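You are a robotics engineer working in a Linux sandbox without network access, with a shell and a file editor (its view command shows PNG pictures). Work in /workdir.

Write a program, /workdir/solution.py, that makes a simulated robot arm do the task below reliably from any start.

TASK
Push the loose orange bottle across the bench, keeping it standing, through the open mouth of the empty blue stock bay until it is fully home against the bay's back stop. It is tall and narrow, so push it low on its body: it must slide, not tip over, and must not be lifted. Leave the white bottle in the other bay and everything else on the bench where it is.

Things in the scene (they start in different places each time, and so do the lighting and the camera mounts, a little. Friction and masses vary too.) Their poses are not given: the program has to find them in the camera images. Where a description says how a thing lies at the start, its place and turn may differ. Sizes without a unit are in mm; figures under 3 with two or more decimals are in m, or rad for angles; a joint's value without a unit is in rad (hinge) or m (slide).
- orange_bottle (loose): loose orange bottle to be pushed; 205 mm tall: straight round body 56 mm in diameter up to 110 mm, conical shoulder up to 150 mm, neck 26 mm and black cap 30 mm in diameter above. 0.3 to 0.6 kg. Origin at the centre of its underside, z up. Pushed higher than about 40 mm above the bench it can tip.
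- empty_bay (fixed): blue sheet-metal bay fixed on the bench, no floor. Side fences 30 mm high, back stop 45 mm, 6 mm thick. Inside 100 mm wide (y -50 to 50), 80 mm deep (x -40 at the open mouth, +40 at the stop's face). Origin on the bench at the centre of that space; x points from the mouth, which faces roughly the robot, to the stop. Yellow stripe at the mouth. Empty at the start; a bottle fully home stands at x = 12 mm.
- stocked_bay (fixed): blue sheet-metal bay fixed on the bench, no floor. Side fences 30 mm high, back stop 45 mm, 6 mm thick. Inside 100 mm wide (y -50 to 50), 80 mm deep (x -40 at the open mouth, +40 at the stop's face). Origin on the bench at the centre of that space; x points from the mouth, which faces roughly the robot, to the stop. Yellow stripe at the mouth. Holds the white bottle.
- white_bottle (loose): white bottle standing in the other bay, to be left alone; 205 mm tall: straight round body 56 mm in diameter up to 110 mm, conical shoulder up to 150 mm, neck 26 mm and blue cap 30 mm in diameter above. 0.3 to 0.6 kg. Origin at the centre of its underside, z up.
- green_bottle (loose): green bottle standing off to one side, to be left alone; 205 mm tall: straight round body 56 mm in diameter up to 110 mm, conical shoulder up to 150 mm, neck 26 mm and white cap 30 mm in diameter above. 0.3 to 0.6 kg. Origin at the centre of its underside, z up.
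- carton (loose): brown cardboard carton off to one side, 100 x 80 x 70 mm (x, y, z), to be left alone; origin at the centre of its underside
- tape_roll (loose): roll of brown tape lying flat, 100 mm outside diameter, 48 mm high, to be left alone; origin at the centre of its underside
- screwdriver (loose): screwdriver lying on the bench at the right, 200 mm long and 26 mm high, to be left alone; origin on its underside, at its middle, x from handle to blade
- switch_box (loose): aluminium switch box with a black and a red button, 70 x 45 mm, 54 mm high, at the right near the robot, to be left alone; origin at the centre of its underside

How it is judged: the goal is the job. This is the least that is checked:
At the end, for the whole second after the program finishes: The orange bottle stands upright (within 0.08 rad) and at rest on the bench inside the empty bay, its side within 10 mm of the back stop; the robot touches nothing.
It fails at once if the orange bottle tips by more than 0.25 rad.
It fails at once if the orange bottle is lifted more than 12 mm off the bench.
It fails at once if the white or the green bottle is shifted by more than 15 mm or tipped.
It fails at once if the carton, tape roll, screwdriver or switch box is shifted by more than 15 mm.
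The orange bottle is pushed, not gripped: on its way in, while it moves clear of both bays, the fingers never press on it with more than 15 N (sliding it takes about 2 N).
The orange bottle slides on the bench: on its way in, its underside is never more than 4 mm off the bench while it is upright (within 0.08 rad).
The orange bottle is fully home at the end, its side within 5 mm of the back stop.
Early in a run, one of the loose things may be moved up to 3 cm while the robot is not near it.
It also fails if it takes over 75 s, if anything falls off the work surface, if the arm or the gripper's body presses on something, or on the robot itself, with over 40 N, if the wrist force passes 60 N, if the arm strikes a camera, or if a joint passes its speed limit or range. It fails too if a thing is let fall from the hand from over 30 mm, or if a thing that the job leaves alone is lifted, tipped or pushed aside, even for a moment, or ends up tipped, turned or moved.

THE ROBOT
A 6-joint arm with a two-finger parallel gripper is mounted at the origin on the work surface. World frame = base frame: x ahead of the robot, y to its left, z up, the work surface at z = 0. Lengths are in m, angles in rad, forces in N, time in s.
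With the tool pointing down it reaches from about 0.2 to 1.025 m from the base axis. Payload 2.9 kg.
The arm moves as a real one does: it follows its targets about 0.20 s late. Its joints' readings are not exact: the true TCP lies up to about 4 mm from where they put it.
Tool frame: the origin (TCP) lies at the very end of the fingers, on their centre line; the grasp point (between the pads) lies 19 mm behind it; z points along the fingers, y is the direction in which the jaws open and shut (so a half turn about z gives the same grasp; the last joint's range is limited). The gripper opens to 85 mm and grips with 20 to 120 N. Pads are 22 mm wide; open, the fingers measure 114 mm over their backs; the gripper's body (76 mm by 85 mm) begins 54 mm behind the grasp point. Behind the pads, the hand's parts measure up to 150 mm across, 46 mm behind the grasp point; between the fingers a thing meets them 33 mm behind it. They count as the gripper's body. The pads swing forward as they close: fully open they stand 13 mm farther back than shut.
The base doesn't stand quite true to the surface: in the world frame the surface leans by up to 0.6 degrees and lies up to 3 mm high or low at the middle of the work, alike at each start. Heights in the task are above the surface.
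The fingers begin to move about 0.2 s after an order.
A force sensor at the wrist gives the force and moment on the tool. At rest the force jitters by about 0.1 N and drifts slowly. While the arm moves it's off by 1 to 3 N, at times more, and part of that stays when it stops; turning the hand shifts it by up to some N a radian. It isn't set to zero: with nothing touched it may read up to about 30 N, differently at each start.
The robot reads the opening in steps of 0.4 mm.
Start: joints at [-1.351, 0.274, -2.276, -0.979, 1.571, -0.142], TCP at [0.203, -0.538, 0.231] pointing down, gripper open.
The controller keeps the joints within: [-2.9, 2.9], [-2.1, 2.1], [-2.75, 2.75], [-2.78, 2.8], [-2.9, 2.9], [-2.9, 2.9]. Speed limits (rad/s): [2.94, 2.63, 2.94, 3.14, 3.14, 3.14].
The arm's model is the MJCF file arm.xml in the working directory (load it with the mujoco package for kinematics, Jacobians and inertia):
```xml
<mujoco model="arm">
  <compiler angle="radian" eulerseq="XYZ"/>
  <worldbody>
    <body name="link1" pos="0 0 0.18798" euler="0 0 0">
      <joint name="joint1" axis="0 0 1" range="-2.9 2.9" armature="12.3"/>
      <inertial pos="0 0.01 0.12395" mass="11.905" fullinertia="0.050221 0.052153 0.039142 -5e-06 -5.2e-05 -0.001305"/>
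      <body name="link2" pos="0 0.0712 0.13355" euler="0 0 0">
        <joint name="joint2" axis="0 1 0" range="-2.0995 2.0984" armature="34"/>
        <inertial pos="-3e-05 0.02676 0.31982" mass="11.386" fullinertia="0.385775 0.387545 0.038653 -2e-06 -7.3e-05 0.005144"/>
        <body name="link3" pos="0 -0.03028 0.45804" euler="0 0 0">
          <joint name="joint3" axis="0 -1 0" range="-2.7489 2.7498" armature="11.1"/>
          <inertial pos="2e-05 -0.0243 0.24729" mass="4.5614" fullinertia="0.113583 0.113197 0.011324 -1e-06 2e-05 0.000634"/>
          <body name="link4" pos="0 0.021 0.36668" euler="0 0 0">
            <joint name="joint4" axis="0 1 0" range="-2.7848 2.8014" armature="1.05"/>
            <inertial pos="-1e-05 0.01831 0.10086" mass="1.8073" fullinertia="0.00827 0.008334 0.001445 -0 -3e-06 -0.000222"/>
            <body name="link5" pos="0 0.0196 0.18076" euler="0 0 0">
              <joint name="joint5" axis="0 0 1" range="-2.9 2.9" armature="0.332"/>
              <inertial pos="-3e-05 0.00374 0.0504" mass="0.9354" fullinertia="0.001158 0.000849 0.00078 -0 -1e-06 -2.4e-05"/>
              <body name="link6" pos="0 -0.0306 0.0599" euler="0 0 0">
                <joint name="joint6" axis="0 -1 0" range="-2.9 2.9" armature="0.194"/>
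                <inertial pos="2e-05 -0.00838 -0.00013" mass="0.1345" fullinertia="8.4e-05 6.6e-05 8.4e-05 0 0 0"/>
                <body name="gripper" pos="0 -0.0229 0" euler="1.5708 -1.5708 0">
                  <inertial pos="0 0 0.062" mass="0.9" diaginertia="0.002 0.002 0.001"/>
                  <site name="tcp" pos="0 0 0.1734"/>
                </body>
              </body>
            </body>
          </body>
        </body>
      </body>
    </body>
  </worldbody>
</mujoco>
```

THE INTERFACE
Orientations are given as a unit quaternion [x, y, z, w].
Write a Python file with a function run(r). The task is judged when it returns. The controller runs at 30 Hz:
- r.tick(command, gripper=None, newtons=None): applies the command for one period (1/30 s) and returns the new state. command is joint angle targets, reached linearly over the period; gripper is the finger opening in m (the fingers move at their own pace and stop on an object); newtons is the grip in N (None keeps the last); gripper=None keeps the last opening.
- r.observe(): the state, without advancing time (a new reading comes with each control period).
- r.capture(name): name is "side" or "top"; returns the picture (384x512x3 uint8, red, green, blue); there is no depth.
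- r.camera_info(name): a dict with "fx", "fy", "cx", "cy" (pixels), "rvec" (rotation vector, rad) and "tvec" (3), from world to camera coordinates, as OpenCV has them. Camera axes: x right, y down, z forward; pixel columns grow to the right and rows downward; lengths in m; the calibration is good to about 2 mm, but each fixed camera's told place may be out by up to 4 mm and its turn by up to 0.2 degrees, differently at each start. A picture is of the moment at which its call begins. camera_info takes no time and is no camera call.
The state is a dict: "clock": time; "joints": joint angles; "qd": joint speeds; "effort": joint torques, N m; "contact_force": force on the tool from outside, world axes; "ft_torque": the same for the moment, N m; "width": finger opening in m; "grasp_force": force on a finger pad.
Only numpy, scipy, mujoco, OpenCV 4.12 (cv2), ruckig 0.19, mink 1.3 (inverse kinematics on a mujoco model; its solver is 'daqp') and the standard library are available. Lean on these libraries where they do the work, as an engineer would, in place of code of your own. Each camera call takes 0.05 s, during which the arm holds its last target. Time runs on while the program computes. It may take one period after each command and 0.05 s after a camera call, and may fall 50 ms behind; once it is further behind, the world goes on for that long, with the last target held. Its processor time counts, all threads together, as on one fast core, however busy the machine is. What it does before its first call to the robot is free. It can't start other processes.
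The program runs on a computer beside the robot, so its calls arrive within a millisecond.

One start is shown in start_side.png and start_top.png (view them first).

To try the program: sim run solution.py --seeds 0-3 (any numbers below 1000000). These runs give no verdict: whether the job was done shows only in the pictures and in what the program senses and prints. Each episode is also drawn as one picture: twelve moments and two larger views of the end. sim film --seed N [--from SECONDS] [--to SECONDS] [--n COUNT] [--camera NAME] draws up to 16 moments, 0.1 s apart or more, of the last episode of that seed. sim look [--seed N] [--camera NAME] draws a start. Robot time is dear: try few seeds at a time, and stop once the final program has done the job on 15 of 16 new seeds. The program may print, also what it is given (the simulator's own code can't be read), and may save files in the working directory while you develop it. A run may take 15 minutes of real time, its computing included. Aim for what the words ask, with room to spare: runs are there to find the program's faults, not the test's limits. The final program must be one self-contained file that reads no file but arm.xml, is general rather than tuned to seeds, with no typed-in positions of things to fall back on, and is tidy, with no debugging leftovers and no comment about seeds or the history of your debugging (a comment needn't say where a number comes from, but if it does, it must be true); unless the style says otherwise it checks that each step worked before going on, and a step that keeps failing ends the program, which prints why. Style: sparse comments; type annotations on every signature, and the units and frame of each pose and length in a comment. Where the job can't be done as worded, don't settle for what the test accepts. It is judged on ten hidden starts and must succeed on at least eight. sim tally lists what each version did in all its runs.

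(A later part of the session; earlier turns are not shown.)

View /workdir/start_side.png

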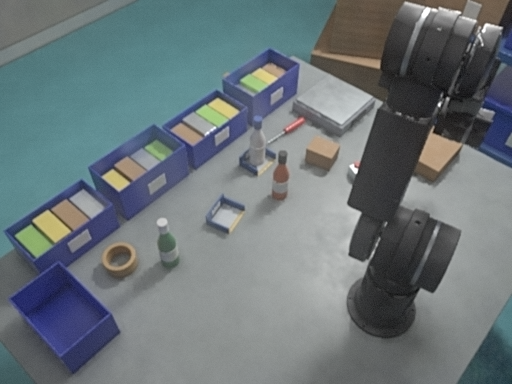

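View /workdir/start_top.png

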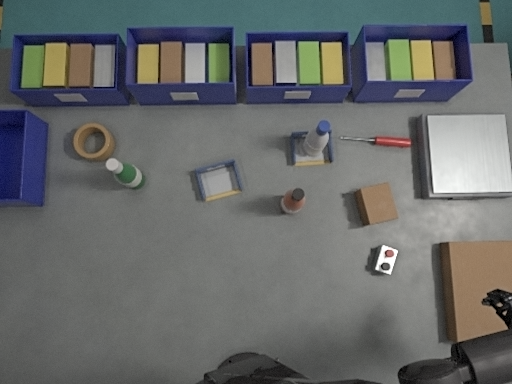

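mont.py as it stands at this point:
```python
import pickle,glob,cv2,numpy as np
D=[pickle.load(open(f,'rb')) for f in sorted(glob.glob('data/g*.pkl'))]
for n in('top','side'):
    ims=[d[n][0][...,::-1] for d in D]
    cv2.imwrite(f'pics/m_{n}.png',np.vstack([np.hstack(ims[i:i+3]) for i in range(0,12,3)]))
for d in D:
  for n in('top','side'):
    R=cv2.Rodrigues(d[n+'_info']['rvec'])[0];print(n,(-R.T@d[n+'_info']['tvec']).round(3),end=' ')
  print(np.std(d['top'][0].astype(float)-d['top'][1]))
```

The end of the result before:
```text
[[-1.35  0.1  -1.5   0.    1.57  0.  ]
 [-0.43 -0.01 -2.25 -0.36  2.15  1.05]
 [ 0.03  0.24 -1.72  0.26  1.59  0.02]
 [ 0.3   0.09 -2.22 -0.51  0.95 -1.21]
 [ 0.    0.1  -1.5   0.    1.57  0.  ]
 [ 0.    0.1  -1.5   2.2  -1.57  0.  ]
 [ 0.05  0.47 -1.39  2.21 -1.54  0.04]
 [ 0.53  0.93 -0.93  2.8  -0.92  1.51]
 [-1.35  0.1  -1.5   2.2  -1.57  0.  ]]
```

```bash
cd /workdir; sim run probe.py --seeds 1; cat > ov.py <<'E'
import pickle,cv2,numpy as np,mujoco
out,log=pickle.load(open('data/poses.pkl','rb'))
m=mujoco.MjModel.from_xml_path("arm.xml");d=mujoco.MjData(m)
ims=[]
for k in (1,2,3,6,7,8):
    st,c=out[k]; d.qpos[:]=st['joints']; mujoco.mj_kinematics(m,d)
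    for n in('top','side'):
        im,i=c[n]; im=cv2.resize(im[...,::-1],None,fx=1.5,fy=1.5); im=(255*(im/255.)**.7).astype(np.uint8)
        P=np.vstack([d.xpos[1:],d.site_xpos]); K=np.array([[i['fx'],0,i['cx']],[0,i['fy'],i['cy']],[0,0,1]])
        u=((cv2.projectPoints(P,i['rvec'],i['tvec'],K,None)[0][:,0]+.5)*1.5).astype(int)
        cv2.polylines(im,[u],False,(0,0,255)); [cv2.circle(im,tuple(map(int,p)),2,(0,255,255),-1) for p in u]
        ims.append(im)
cv2.imwrite('pics/z.png',np.vstack([np.hstack(ims[i:i+2]) for i in (0,2,4)]))
cv2.imwrite('pics/z2.png',np.vstack([np.hstack(ims[i:i+2]) for i in (6,8,10)]))
E
python ov.py
```

View /workdir/pics/z.png

View /workdir/pics/z2.png

```text
seed 1: ran (24.3 s)
  peaks (forces smoothed over 0.04 s; joint_speed as a share of its limit): {'wrist_N': 1.73, 'joint_speed': 0.57}
  printed:
    [-1.35  0.1  -1.5   0.    1.57  0.  ] [-0.0006  0.0002 -0.0004 -0.0001  0.0008 -0.0002] [  2.1 -13.4  -6.5] 0.036057
    [-0.43 -0.01 -2.25 -0.36  2.15  1.05] [-0.0007  0.0002  0.0005  0.0003 -0.0003 -0.    ] [  1.9 -13.6  -6.7] 0.036057
    [ 0.03  0.24 -1.72  0.26  1.59  0.02] [-0.0004 -0.0004 -0.0005 -0.0003  0.0003  0.0003] [  2.5 -12.9  -6.4] 0.036057
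    [ 0.3   0.09 -2.22 -0.51  0.95 -1.21] [-0.0002  0.0004  0.0005  0.0003  0.      0.    ] [  1.7 -12.4  -6.5] 0.036057
    [ 0.    0.1  -1.5   0.    1.57  0.  ] [ 0.0003 -0.0004 -0.0005 -0.0003 -0.0003 -0.0003] [  2.4 -13.   -6.2] 0.036057
    [ 0.    0.1  -1.5   2.2  -1.57  0.  ] [-0.     -0.0001  0.0003 -0.      0.0001 -0.    ] [  1.5 -13.5  -6.5] 0.036057
    [ 0.05  0.47 -1.39  2.21 -1.54  0.04] [-0.     -0.0002 -0.      0.     -0.0001 -0.    ] [  1.4 -12.9  -6.6] 0.036057
    [ 0.53  0.93 -0.93  2.8  -0.92  1.51] [-0.0007 -0.0009 -0.0001 -0.0028 -0.     -0.    ] [  1.1 -13.   -6.6] 0.036057
    [-1.35  0.1  -1.5   2.2  -1.57  0.  ] [0.0006 0.0004 0.0003 0.0007 0.0003 0.0002] [  2.1 -12.3  -6.4] 0.036057
seed 1 drawn, picture: /workdir/pics/film_19_1.png
1 run
```

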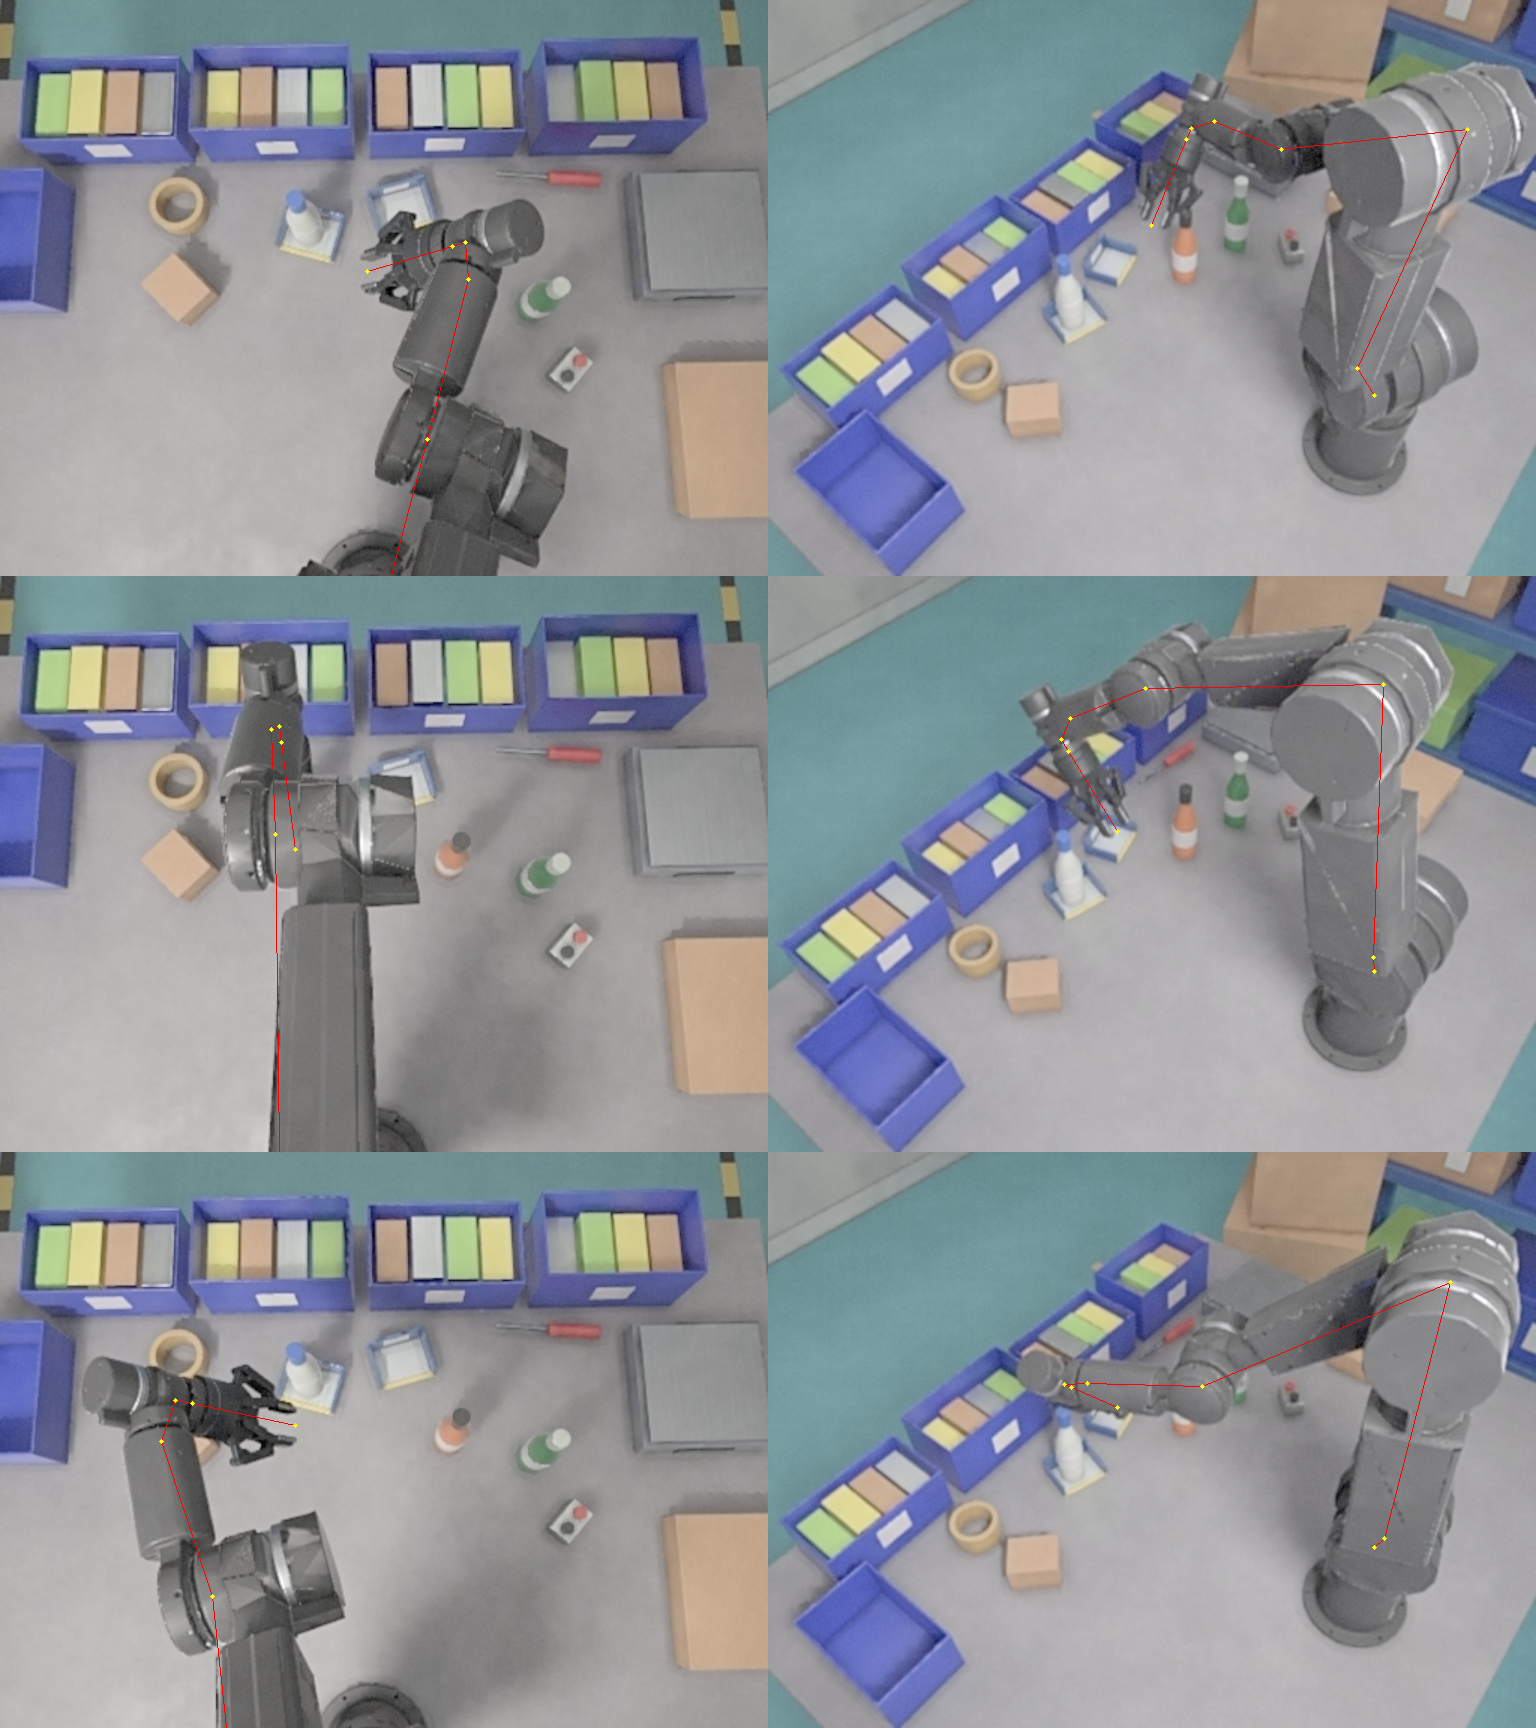

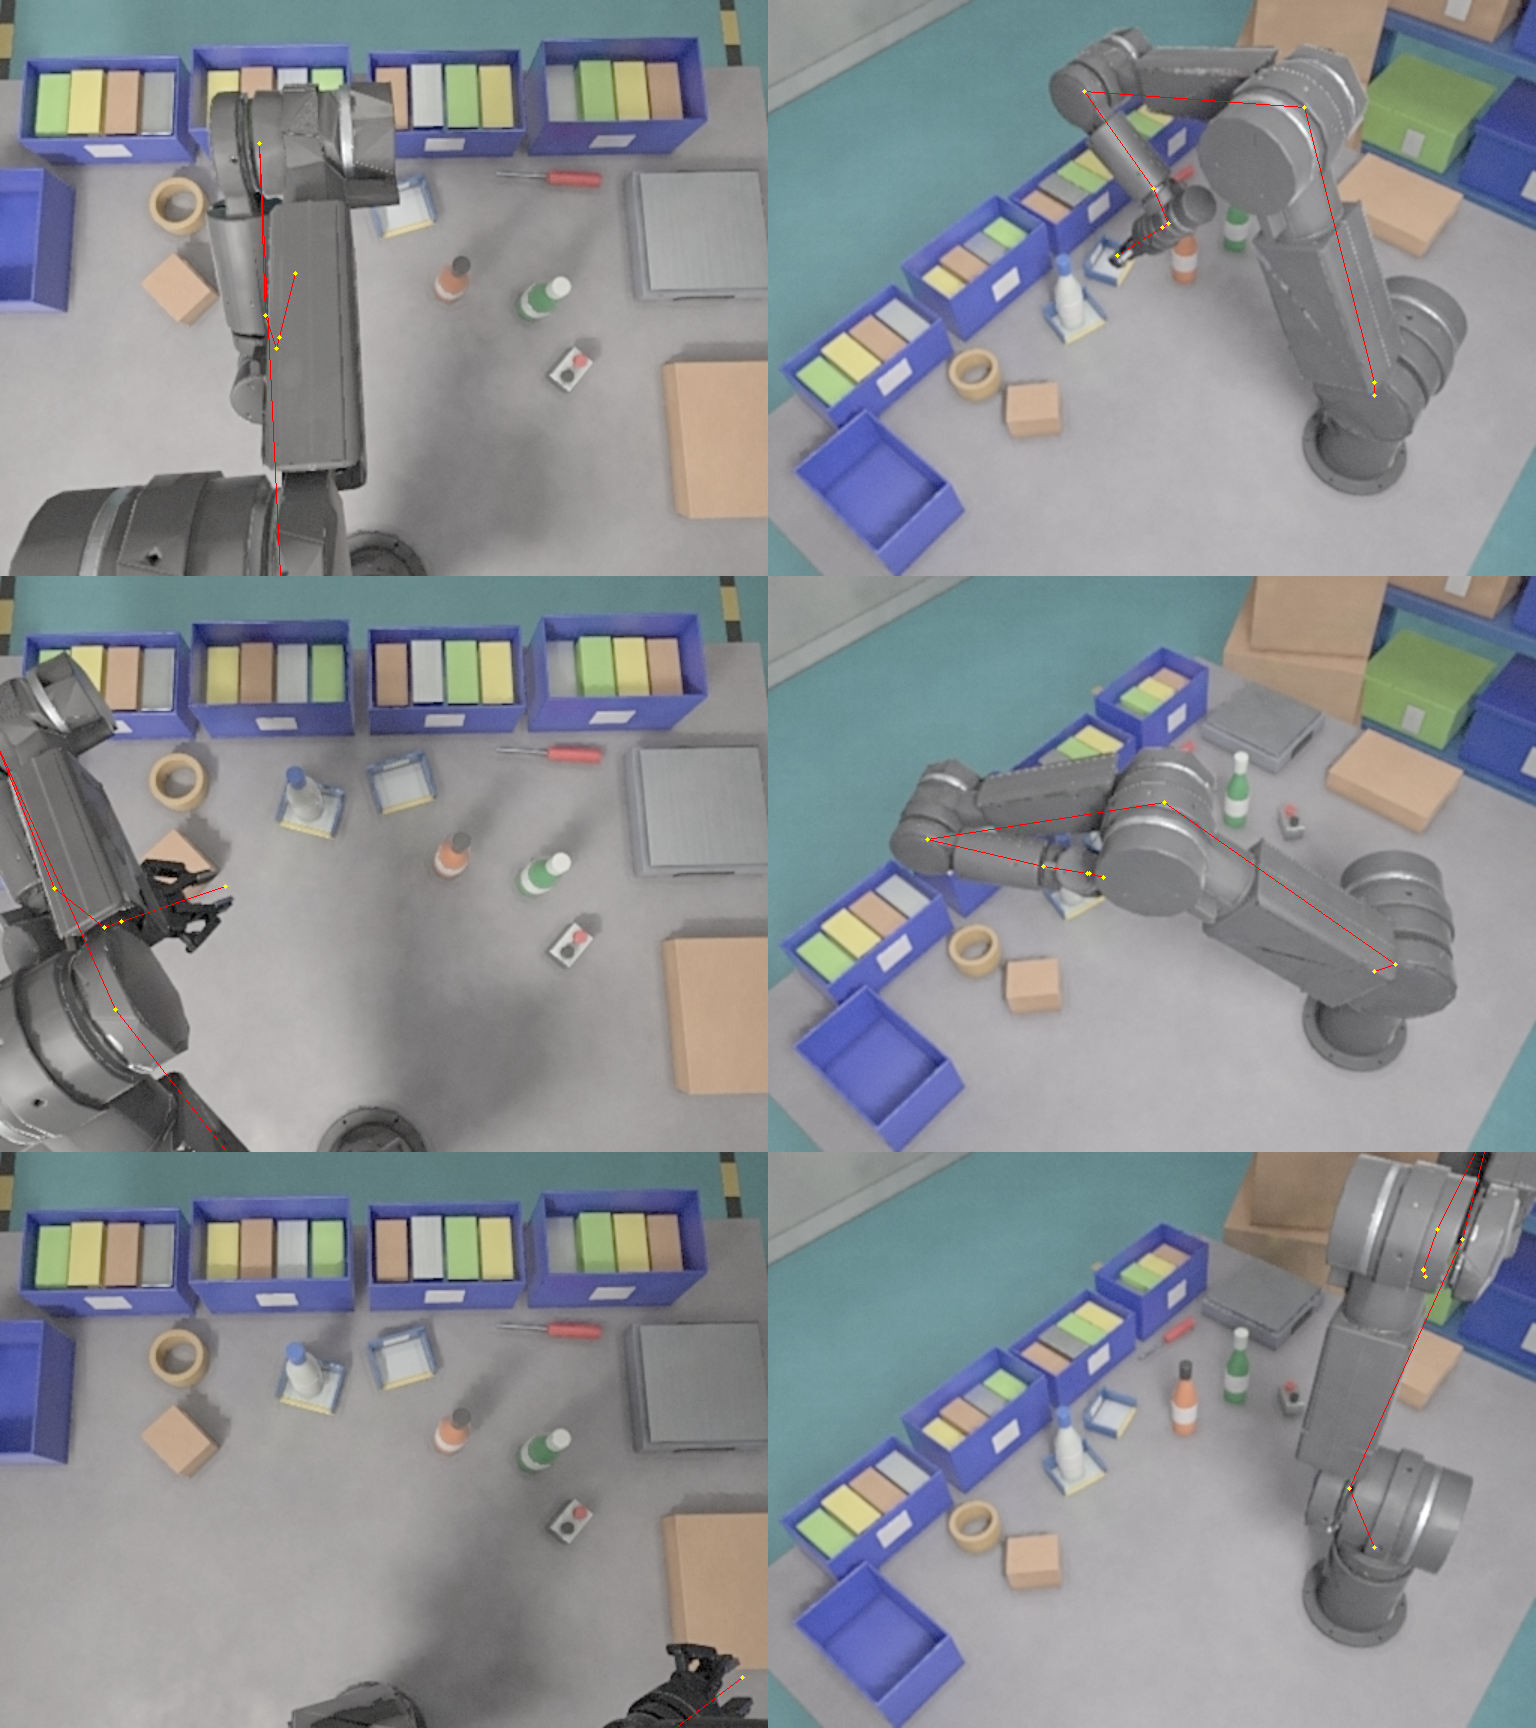

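```bash
cd /workdir; cat > solution.py <<'E'
"""Push the orange bottle home into the empty bay.

The part-open fingertips form a V that centres the bottle, and the hand leans back so that
nothing else reaches it. Each cycle looks at the bench, plans a route of straight strokes
and carries out the first one; the last stroke ends on feeling the back stop.

Lengths are in m, angles in rad, forces in N, and all are in the world frame unless noted.
"""
from collections.abc import Iterator
from dataclasses import dataclass
from typing import Any

import cv2
import mink
import mujoco
import numpy as np
import ruckig
from scipy.interpolate import make_interp_spline
from scipy.ndimage import binary_fill_holes, map_coordinates
from scipy.optimize import minimize

Array = np.ndarray

PERIOD = 1 / 30  # s
LAST_STROKE_START = 59.0  # s
MAX_SETBACKS = 3

BOTTLE_RADIUS, BOTTLE_HEIGHT = 0.028, 0.205  # m
SHOULDER_Z, CAP_Z = 0.115, 0.19  # m above the bench
# Bottle frame, m: lower z, lower radius, upper z, upper radius, colour.
BOTTLE_PARTS = (
    (0.000, 0.028, 0.035, 0.028, "orange"),
    (0.035, 0.028, 0.085, 0.028, None),
    (0.085, 0.028, 0.110, 0.028, "orange"),
    (0.110, 0.028, 0.150, 0.013, "orange"),
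    (0.150, 0.013, 0.170, 0.013, "orange"),
    (0.170, 0.015, 0.205, 0.015, "dark"),
)
# Bay frame, m: x range, y range, z range.
STRIPE = ((-0.046, -0.034), (-0.05, 0.05), (0.0, 0.0))
BACK_STOP = ((0.04, 0.046), (-0.056, 0.056), (0.0, 0.045))
STOP_LABEL = ((0.04, 0.04), (-0.025, 0.025), (0.012, 0.036))
FENCES = (((-0.04, 0.04), (0.05, 0.056), (0.0, 0.03)), ((-0.04, 0.04), (-0.056, -0.05), (0.0, 0.03)))
HOME_X = 0.012  # m, bay frame
HOME_TOLERANCE = 0.0035  # m, gap to the back stop as the cameras see it
GATES_X = (-0.095, -0.115, -0.14, -0.18, -0.22)  # m, bay frame: where a last stroke may begin
MAX_ENTRY_SKEW = 0.2  # rad from the bay's x axis

SEARCH_LOW, SEARCH_HIGH = np.array([0.25, -0.5]), np.array([0.85, 0.5])  # m, world xy
MAP_LOW, MAP_HIGH, MAP_CELL = np.array([0.0, -0.8]), np.array([1.1, 0.8]), 0.003  # m, world xy
BIN_HEIGHT, CLUTTER_HEIGHT, SCREWDRIVER_HEIGHT = 0.14, 0.07, 0.03  # m, upper bounds
LOOSE_MARGIN = 0.012  # m of extra room round things that can be shifted
MIN_CLEARANCE, GOOD_CLEARANCE = 0.008, 0.028  # m

OPENING = 0.036  # m between the pads
TILT = np.radians(40)  # of the tool from the vertical, fingertips leading
PUSH_Z, HOVER_Z = 0.018, 0.26  # m, TCP height
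LEAD = 0.0286  # m from the TCP to the axis of a bottle seated in the V
RUN_UP, BACK_OFF = 0.04, 0.025  # m along the stroke, before and after pushing
SEAT_ZONE, SEAT_OVERTRAVEL = 0.018, 0.015  # m before and past the expected home
LIFT_SPEED, PUSH_SPEED, SEAT_SPEED = 0.2, 0.06, 0.01  # m/s
GUARD_FORCE, SEAT_FORCE = 11.0, 5.0  # N

# Joint angles, rad. The flipped wrist keeps joint 4 high while pushing away from the base.
PARK = np.array([-1.35, 0.1, -1.5, 1.0, 0.0, 0.0])
PLAIN_WRIST = np.array([0.0, 0.3, -1.8, -0.4, 1.57, 0.0])
FLIPPED_WRIST = np.array([0.0, 0.6, -1.6, 1.8, -1.57, 0.0])
JOINT_BOUNDS = np.array([2.7, 1.9, 2.68, 2.6, 2.7, 2.7])

# Bounding spheres, m: centre in the TCP frame and radius.
HAND_SPHERES = np.array(
    [(0, side * y, z, radius) for side in (1, -1) for y, z, radius in (
        (0.022, -0.011, 0.012), (0.023, -0.03, 0.013), (0.035, -0.052, 0.02),
        (0.048, -0.075, 0.022), (0.045, -0.1, 0.022))]
    + [(0, 0, -0.105, 0.048), (0, 0, -0.14, 0.046), (0, 0, -0.18, 0.044),
       (0, 0, -0.227, 0.045), (0, 0, -0.285, 0.044)])
# Bounding spheres, m: centre in the named link's frame and radius.
LINK_SPHERES = {
    "link1": [(0, 0, -0.17, 0.1), (0, 0, -0.06, 0.09), (0, 0, 0.04, 0.09),
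              (0, -0.06, 0.134, 0.095), (0, 0.05, 0.134, 0.095)],
    "link2": [(0, 0.04, z, 0.085) for z in (0.0, 0.1, 0.18, 0.26, 0.34)]
             + [(0, y, 0.458, 0.095) for y in (-0.04, 0.04, 0.12)],
    "link3": [(0, -0.035, z, 0.062) for z in (0.1, 0.16, 0.22, 0.28)]
             + [(0, y, 0.367, 0.065) for y in (-0.08, -0.025, 0.03)],
    "link4": [(0, 0.02, z, 0.048) for z in (0.07, 0.105, 0.14, 0.175)],
}


class TaskError(Exception):
    """A step failed in a way that ends the job."""


def unit(angle: Array | float) -> Array:
    return np.stack([np.cos(angle), np.sin(angle)], axis=-1)


def at_height(xy: Array, z: float) -> Array:
    return np.concatenate([xy, np.full(xy.shape[:-1] + (1,), z)], axis=-1)


def grid(low: Array, high: Array, step: float) -> Array:
    """Points (n, 2) covering a rectangle; m, in the frame of its corners."""
    axes = [np.arange(a, b + step / 2, step) for a, b in zip(low, high)]
    return np.stack(np.meshgrid(*axes), axis=-1).reshape(-1, 2)


def from_bay(bay: Array, points: Array) -> Array:
    """Bay-frame points (m, xy or xyz) in the world; a bay pose is world x, y (m) and yaw (rad)."""
    out = np.array(points, dtype=float)
    out[..., :2] = bay[:2] + out[..., :1] * unit(bay[2]) + out[..., 1:2] * unit(bay[2] + np.pi / 2)
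    return out


def to_bay(bay: Array, xy: Array) -> Array:
    """World xy (m) in the bay's frame."""
    return (xy - bay[:2]) @ unit(bay[2] + np.array([0, np.pi / 2])).T


def corners(box: tuple) -> Array:
    return np.stack(np.meshgrid(*box), axis=-1).reshape(-1, 3)


RING = unit(np.linspace(0, 2 * np.pi, 20, endpoint=False))
BOTTLE_SOLIDS = [(np.vstack([at_height(r0 * RING, z0), at_height(r1 * RING, z1)]), colour)
                 for z0, r0, z1, r1, colour in BOTTLE_PARTS]
BAY_SOLIDS = [(corners(STRIPE), "yellow"), (corners(BACK_STOP), "blue"), (corners(STOP_LABEL), None),
              *((corners(fence), "blue") for fence in FENCES)]


def placed(solids: list, pose: Array) -> list:
    """Convex solids (own frame, m) set at a world pose: x, y (m) and optionally yaw (rad)."""
    pose = np.append(pose, 0.0)[:3]
    return [(from_bay(pose, points), colour) for points, colour in solids]


def fill_hull(canvas: Array, pixels: Array, value: int) -> None:
    hull = cv2.convexHull(np.round(pixels * 16).astype(np.int32))
    cv2.fillConvexPoly(canvas, hull, value, shift=4)


def grown(mask: Array, pixels: int) -> Array:
    kernel = cv2.getStructuringElement(cv2.MORPH_ELLIPSE, (2 * pixels + 1,) * 2)
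    return cv2.dilate(mask.astype(np.uint8), kernel) > 0


def blobs(mask: Array, min_area: int) -> list[Array]:
    count, labels, stats, _ = cv2.connectedComponentsWithStats(mask.astype(np.uint8))
    return [labels == i for i in range(1, count) if stats[i, cv2.CC_STAT_AREA] >= min_area]


# ---------------------------------------------------------------- perception

class View:
    """A calibrated picture, split into maps of how strongly each pixel shows each colour."""

    def __init__(self, picture: Array, info: dict) -> None:
        lens = np.array([[info["fx"], 0, info["cx"]], [0, info["fy"], info["cy"]], [0, 0, 1]])
        self.focal = info["fx"]
        self.matrix = lens @ np.c_[cv2.Rodrigues(np.asarray(info["rvec"]))[0], info["tvec"]]
        self.shape = picture.shape[:2]

        # Most of the search area is bare grey bench, which sets the white balance.
        picture = picture.astype(np.float32)
        u, v = self.project(at_height(grid(SEARCH_LOW, SEARCH_HIGH, 0.03), 0)).astype(int).T
        grey = np.median(picture[v.clip(0, self.shape[0] - 1), u.clip(0, self.shape[1] - 1)], axis=0)
        red, green, blue = cv2.split(picture / grey)
        total = red + green + blue + 0.3
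        rg, gb = (red - green) / total, (green - blue) / total
        self.saturation = np.maximum(np.maximum(abs(rg), abs(gb)), abs(rg + gb))
        self.warm = rg + gb > 0.06
        self.red = (rg > 0.15) & (gb < 0.15 * rg)
        self.bin_blue = (gb < -0.1) & (rg > 0.25 * gb)
        self.colour = {
            "orange": np.clip((rg - 0.5 * gb) / 0.09, 0, 1),
            "green": np.clip(np.minimum(-rg, 1.5 * gb) / 0.12, 0, 1) * (-rg > 0.7 * gb),
            "yellow": np.clip((gb - 0.6 * abs(rg)) / 0.07, 0, 1),
            "blue": np.clip(np.minimum(-rg - gb, -5 * rg) / 0.16, 0, 1),
            "dark": np.clip((2.6 - total) / 1.1, 0, 1) * np.clip(1.5 - self.saturation / 0.12, 0, 1),
        }

    def project(self, points: Array) -> Array:
        """Pixels (column, row) of world points (m)."""
        p = points @ self.matrix[:, :3].T + self.matrix[:, 3]
        return p[..., :2] / p[..., 2:]

    def sample(self, colour: str, points: Array, blur: float) -> Array:
        """A colour's strength at world points (m), blurred over some pixels."""
        u, v = np.moveaxis(self.project(points), -1, 0)
        return map_coordinates(cv2.GaussianBlur(self.colour[colour], (0, 0), blur), [v, u], order=1)

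    def silhouette(self, solids: list) -> Array:
        """Pixels covered by convex solids (world, m)."""
        mask = np.zeros(self.shape, np.uint8)
        for points, _ in solids:
            fill_hull(mask, self.project(points), 1)
        return mask > 0

    def behind(self, spheres: Array) -> Array:
        """Pixels that spheres (world centre and radius, m) may hide."""
        mask = np.zeros(self.shape, np.uint8)
        depths = spheres[:, :3] @ self.matrix[2, :3] + self.matrix[2, 3]
        for (u, v), radius in zip(self.project(spheres[:, :3]), spheres[:, 3] * self.focal / depths):
            cv2.circle(mask, (int(u), int(v)), int(1.4 * radius), 1, -1)
        return mask > 0

    def bins(self) -> Array:
        """Pixels of the large storage bins and their contents."""
        mask = np.zeros(self.shape, bool)
        for blob in blobs(grown(self.bin_blue, 1), 600):
            mask |= blob
        return binary_fill_holes(mask)

    def fit(self, solids: list, guess: Array, hidden: Array) -> tuple[Array, float]:
        """The world pose (m, rad) at which the drawn model best matches the picture, and the match."""
        fine = 3
        outline = np.vstack([self.project(points) for points, _ in placed(solids, guess)])
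        low = np.maximum(outline.min(0).astype(int) - 8, 0)
        high = np.minimum(outline.max(0).astype(int) + 9, self.shape[::-1])
        window = np.s_[low[1]:high[1], low[0]:high[0]]
        seen = ~hidden[window]
        colours = sorted({colour for _, colour in solids if colour})
        codes = {None: 0} | {colour: i + 1 for i, colour in enumerate(colours)}

        def mismatch(pose: Array) -> float:
            canvas = np.zeros(fine * np.array(seen.shape), np.uint8)
            for points, colour in placed(solids, pose):
                fill_hull(canvas, (self.project(points) - low + 0.5) * fine - 0.5, codes[colour])
            match = 0.0
            for colour in colours:
                drawn = cv2.resize((canvas == codes[colour]).astype(np.float32), seen.shape[::-1],
                                   interpolation=cv2.INTER_AREA)
                drawn = cv2.GaussianBlur(drawn, (0, 0), 0.9)[seen]
                shown = self.colour[colour][window][seen]
                drawn, shown = drawn - drawn.mean(), shown - shown.mean()
                match += drawn @ shown / (np.linalg.norm(drawn) * np.linalg.norm(shown) + 1e-6)
            return -match / len(colours)

        if seen.mean() < 0.2:
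            return guess, 0.0
        simplex = np.vstack([guess, guess + np.diag([0.005, 0.005, 0.07][:len(guess)])])
        result = minimize(mismatch, guess, method="Nelder-Mead",
                          options={"initial_simplex": simplex, "xatol": 5e-4, "fatol": 1e-3, "maxfev": 120})
        return result.x, -result.fun


def spot(views: list[View], colour: str, z: float, places: Array, name: str) -> Array:
    """Of the places (world xy, m), the one where both cameras see the colour at height z (m)."""
    strength = np.prod([view.sample(colour, at_height(places, z), 3.0) for view in views], axis=0)
    if strength.max() < 0.1:
        raise TaskError(f"cannot find the {name}")
    return places[strength.argmax()]


def spot_bays(top: View, places: Array) -> list[Array]:
    """Rough world poses (m, rad) of the two bays: a yellow stripe between two blue fences."""
    along = np.linspace(-1, 1, 5)
    stripe = np.c_[np.full(5, np.mean(STRIPE[0])), 0.04 * along, np.zeros(5)]
    sides = [np.c_[0.035 * along, np.full(5, y), np.full(5, 0.02)] for y in (0.053, -0.053)]
    places = places[top.sample("yellow", at_height(places, 0), 1.5) > 0.15]
    poses = np.vstack([np.c_[places - stripe[0, 0] * unit(yaw), np.full(len(places), yaw)]
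                       for yaw in np.arange(-0.9, 0.91, 0.1)])
    ahead, left = unit(poses[:, 2])[:, None], unit(poses[:, 2] + np.pi / 2)[:, None]
    score = np.ones(len(poses))
    for colour, part in (("yellow", stripe), ("blue", sides[0]), ("blue", sides[1])):
        xy = poses[:, None, :2] + part[:, :1] * ahead + part[:, 1:2] * left
        score *= top.sample(colour, at_height(xy, part[0, 2]), 1.5).mean(1)
    bays = []
    for _ in range(2):
        if score.max(initial=0) < 0.01:
            raise TaskError("cannot find both bays")
        bays.append(poses[score.argmax()])
        score[np.linalg.norm(poses[:, :2] - bays[-1][:2], axis=1) < 0.08] = 0
    return bays


def refine(views: list[View], solids: list, guess: Array, hidden: list[Array], name: str) -> Array:
    """World pose (m, rad) from the top camera, averaged with the side camera's if that agrees."""
    top_pose, top_match = views[0].fit(solids, guess, hidden[0])
    if top_match < 0.45:
        raise TaskError(f"the {name} does not look as it should")
    side_pose, side_match = views[1].fit(solids, top_pose, hidden[1])
    if side_match < 0.45 or np.linalg.norm((side_pose - top_pose)[:2]) > 0.02:
        return top_pose
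    return 0.6 * top_pose + 0.4 * side_pose


class Obstacles:
    """Upright prisms on the bench, held as one distance map for each height."""

    def __init__(self) -> None:
        self.size = tuple(int(n) for n in (MAP_HIGH - MAP_LOW) / MAP_CELL)
        self.distance: dict[float, Array] = {}

    def add(self, footprint: Array, height: float, margin: float) -> None:
        """Add a footprint on the map's grid with its height and a margin round it (m)."""
        distance = cv2.distanceTransform((footprint == 0).astype(np.uint8), cv2.DIST_L2, 5) * MAP_CELL
        self.distance[height] = np.minimum(self.distance.get(height, np.inf), distance - margin)

    def add_hulls(self, outlines: list[Array], height: float, margin: float) -> None:
        """Add the convex hulls of world points (m)."""
        footprint = np.zeros(self.size[::-1], np.uint8)
        for points in outlines:
            fill_hull(footprint, (points[:, :2] - MAP_LOW) / MAP_CELL, 1)
        self.add(footprint, height, margin - MAP_CELL / 2)

    def add_pixels(self, top: View, mask: Array, height: float, margin: float) -> None:
        """Add the patch of bench that lies behind some of the top camera's pixels."""
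        cells = np.array([[MAP_CELL, 0, MAP_LOW[0]], [0, MAP_CELL, MAP_LOW[1]], [0, 0, 1]])
        self.add(cv2.warpPerspective(mask.astype(np.uint8), top.matrix[:, [0, 1, 3]] @ cells, self.size,
                                     flags=cv2.INTER_NEAREST | cv2.WARP_INVERSE_MAP), height, margin)

    def clearance(self, spheres: Array) -> Array:
        """Distance (m) from each sphere (world centre and radius, m) to the nearest obstacle."""
        cells = np.clip(np.round((spheres[..., :2] - MAP_LOW) / MAP_CELL).astype(int), 0, np.array(self.size) - 1)
        nearest = np.full(spheres.shape[:-1], np.inf)
        for height, distance in self.distance.items():
            beside = np.maximum(distance[cells[..., 1], cells[..., 0]], 0)
            nearest = np.minimum(nearest, np.hypot(beside, np.maximum(spheres[..., 2] - height, 0)))
        return nearest - spheres[..., 3]


@dataclass
class Scene:
    views: list[View]  # top, side
    bottle: Array  # world xy, m
    bay: Array  # the empty bay: world x, y (m) and yaw (rad)
    obstacles: Obstacles  # everything but the orange bottle


def add_clutter(obstacles: Obstacles, top: View, known: Array) -> None:
    """Add the brown and red things outside the known pixels."""
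    warm = np.zeros(top.shape, bool)
    for blob in blobs(top.warm & ~known, 25):
        warm |= blob
    obstacles.add_pixels(top, binary_fill_holes(warm), CLUTTER_HEIGHT, LOOSE_MARGIN)
    # Only the red parts of the screwdriver and the switch box show, so allow for the rest.
    for blob in blobs(top.red & ~known, 12):
        centre, sides, angle = cv2.minAreaRect(cv2.findNonZero(blob.astype(np.uint8)))
        if max(sides) > 2 * min(sides):
            reach = 1.7 * max(sides) * unit(np.radians(angle + 90 * (sides[1] > sides[0])))
            shaft = np.zeros(top.shape, np.uint8)
            cv2.line(shaft, np.int32(centre - reach).tolist(), np.int32(centre + reach).tolist(), 1, 5)
            obstacles.add_pixels(top, shaft, SCREWDRIVER_HEIGHT, LOOSE_MARGIN)
        else:
            obstacles.add_pixels(top, blob, CLUTTER_HEIGHT, 0.055 + LOOSE_MARGIN)


def read_scene(views: list[View]) -> Scene:
    top = views[0]
    bins = [view.bins() for view in views]
    places = grid(SEARCH_LOW, SEARCH_HIGH, 0.005)
    u, v = top.project(at_height(places, 0)).T
    places = places[map_coordinates(bins[0].astype(np.uint8), [v, u], order=0, cval=1) == 0]

    bottle = spot(views, "orange", SHOULDER_Z, places, "orange bottle")
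    green = spot(views, "green", SHOULDER_Z, places, "green bottle")
    bays = spot_bays(top, places)
    inside = grid(np.array([-0.02, -0.03]), np.array([0.02, 0.03]), 0.004)  # m, bay frame
    white = spot(views, "blue", CAP_Z, np.vstack([from_bay(bay, inside) for bay in bays]), "white bottle")
    stocked, empty = (bays[i] for i in np.argsort([np.linalg.norm(bay[:2] - white) for bay in bays]))

    bottle = refine(views, BOTTLE_SOLIDS, bottle, [np.zeros(view.shape, bool) for view in views], "orange bottle")
    bottles = [solid for xy in (bottle, green, white) for solid in placed(BOTTLE_SOLIDS, xy)]
    hidden = [mask | grown(view.silhouette(bottles), 2) for view, mask in zip(views, bins)]
    empty = refine(views, BAY_SOLIDS, empty, hidden, "empty bay")
    stocked = top.fit(BAY_SOLIDS, stocked, hidden[0])[0]

    obstacles = Obstacles()
    obstacles.add_pixels(top, bins[0], BIN_HEIGHT, 0.005)
    obstacles.add_hulls([xy + BOTTLE_RADIUS * RING for xy in (green, white)],
                        BOTTLE_HEIGHT + LOOSE_MARGIN, LOOSE_MARGIN)
    for bay, margin in ((empty, 0.0), (stocked, 0.005)):
        obstacles.add_hulls([from_bay(bay, corners(fence)) for fence in FENCES], FENCES[0][2][1], margin)
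        obstacles.add_hulls([from_bay(bay, corners(BACK_STOP))], BACK_STOP[2][1], margin)
    known = top.silhouette(bottles + placed(BAY_SOLIDS, empty) + placed(BAY_SOLIDS, stocked))
    add_clutter(obstacles, top, grown(known, 4) | bins[0])
    return Scene(views, bottle, empty, obstacles)
E
cat > tp.py <<'E'
import pickle,glob,cv2,numpy as np,time,solution as S
D=[pickle.load(open(f,'rb')) for f in sorted(glob.glob('data/g*.pkl'))]
of=S.View.fit
def fit(self,so,g,h):
    p,m=of(self,so,g,h); L.append((p,m,g)); return p,m
S.View.fit=fit
ims=[]
for d in D:
    L=[];t=time.process_time()
    V=[S.View(np.mean(d[n][:2],0),d[n+'_info']) for n in('top','side')]
    sc=S.read_scene(V); t=time.process_time()-t
    print(f"{t:.2f}",sc.bottle.round(3),sc.bay.round(3),'m',[round(float(l[1]),2) for l in L],'side-top',((L[1][0]-L[0][0])*1e3).round(1),((L[3][0]-L[2][0])*1e3).round(1),'guess',((L[0][0]-L[0][2])*1e3).round(0),((L[2][0]-L[2][2])*1e3).round(0))
    im=d['top'][0][...,::-1].copy()
    P=S.at_height(S.grid(S.MAP_LOW,S.MAP_HIGH,.002),0); c=sc.obstacles.clearance(np.c_[P,np.zeros(len(P))])
    u=V[0].project(P[c<=0.002]).round().astype(int); u=u[(u>=0).all(1)&(u[:,0]<512)&(u[:,1]<384)]
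    im[u[:,1],u[:,0],2]=255
    cv2.circle(im,tuple(V[0].project(np.r_[sc.bottle,.205]).round().astype(int).tolist()),2,(0,255,0),-1)
    cv2.circle(im,tuple(V[0].project(np.r_[sc.bay[:2],0]).round().astype(int).tolist()),2,(0,255,0),-1)
    ims.append(im)
cv2.imwrite('pics/z.png',np.vstack([np.hstack(ims[i:i+3]) for i in range(0,12,3)]))
E
python tp.py
```

View /workdir/pics/z.png

```text
Traceback (most recent call last):
  File "/workdir/tp.py", line 11, in <module>
    sc=S.read_scene(V); t=time.process_time()-t
  File "/workdir/solution.py", line 362, in read_scene
    bottle = refine(views, BOTTLE_SOLIDS, bottle, [np.zeros(view.shape, bool) for view in views], "orange bottle")
  File "/workdir/solution.py", line 280, in refine
    raise TaskError(f"the {name} does not look as it should")
solution.TaskError: the orange bottle does not look as it should
```

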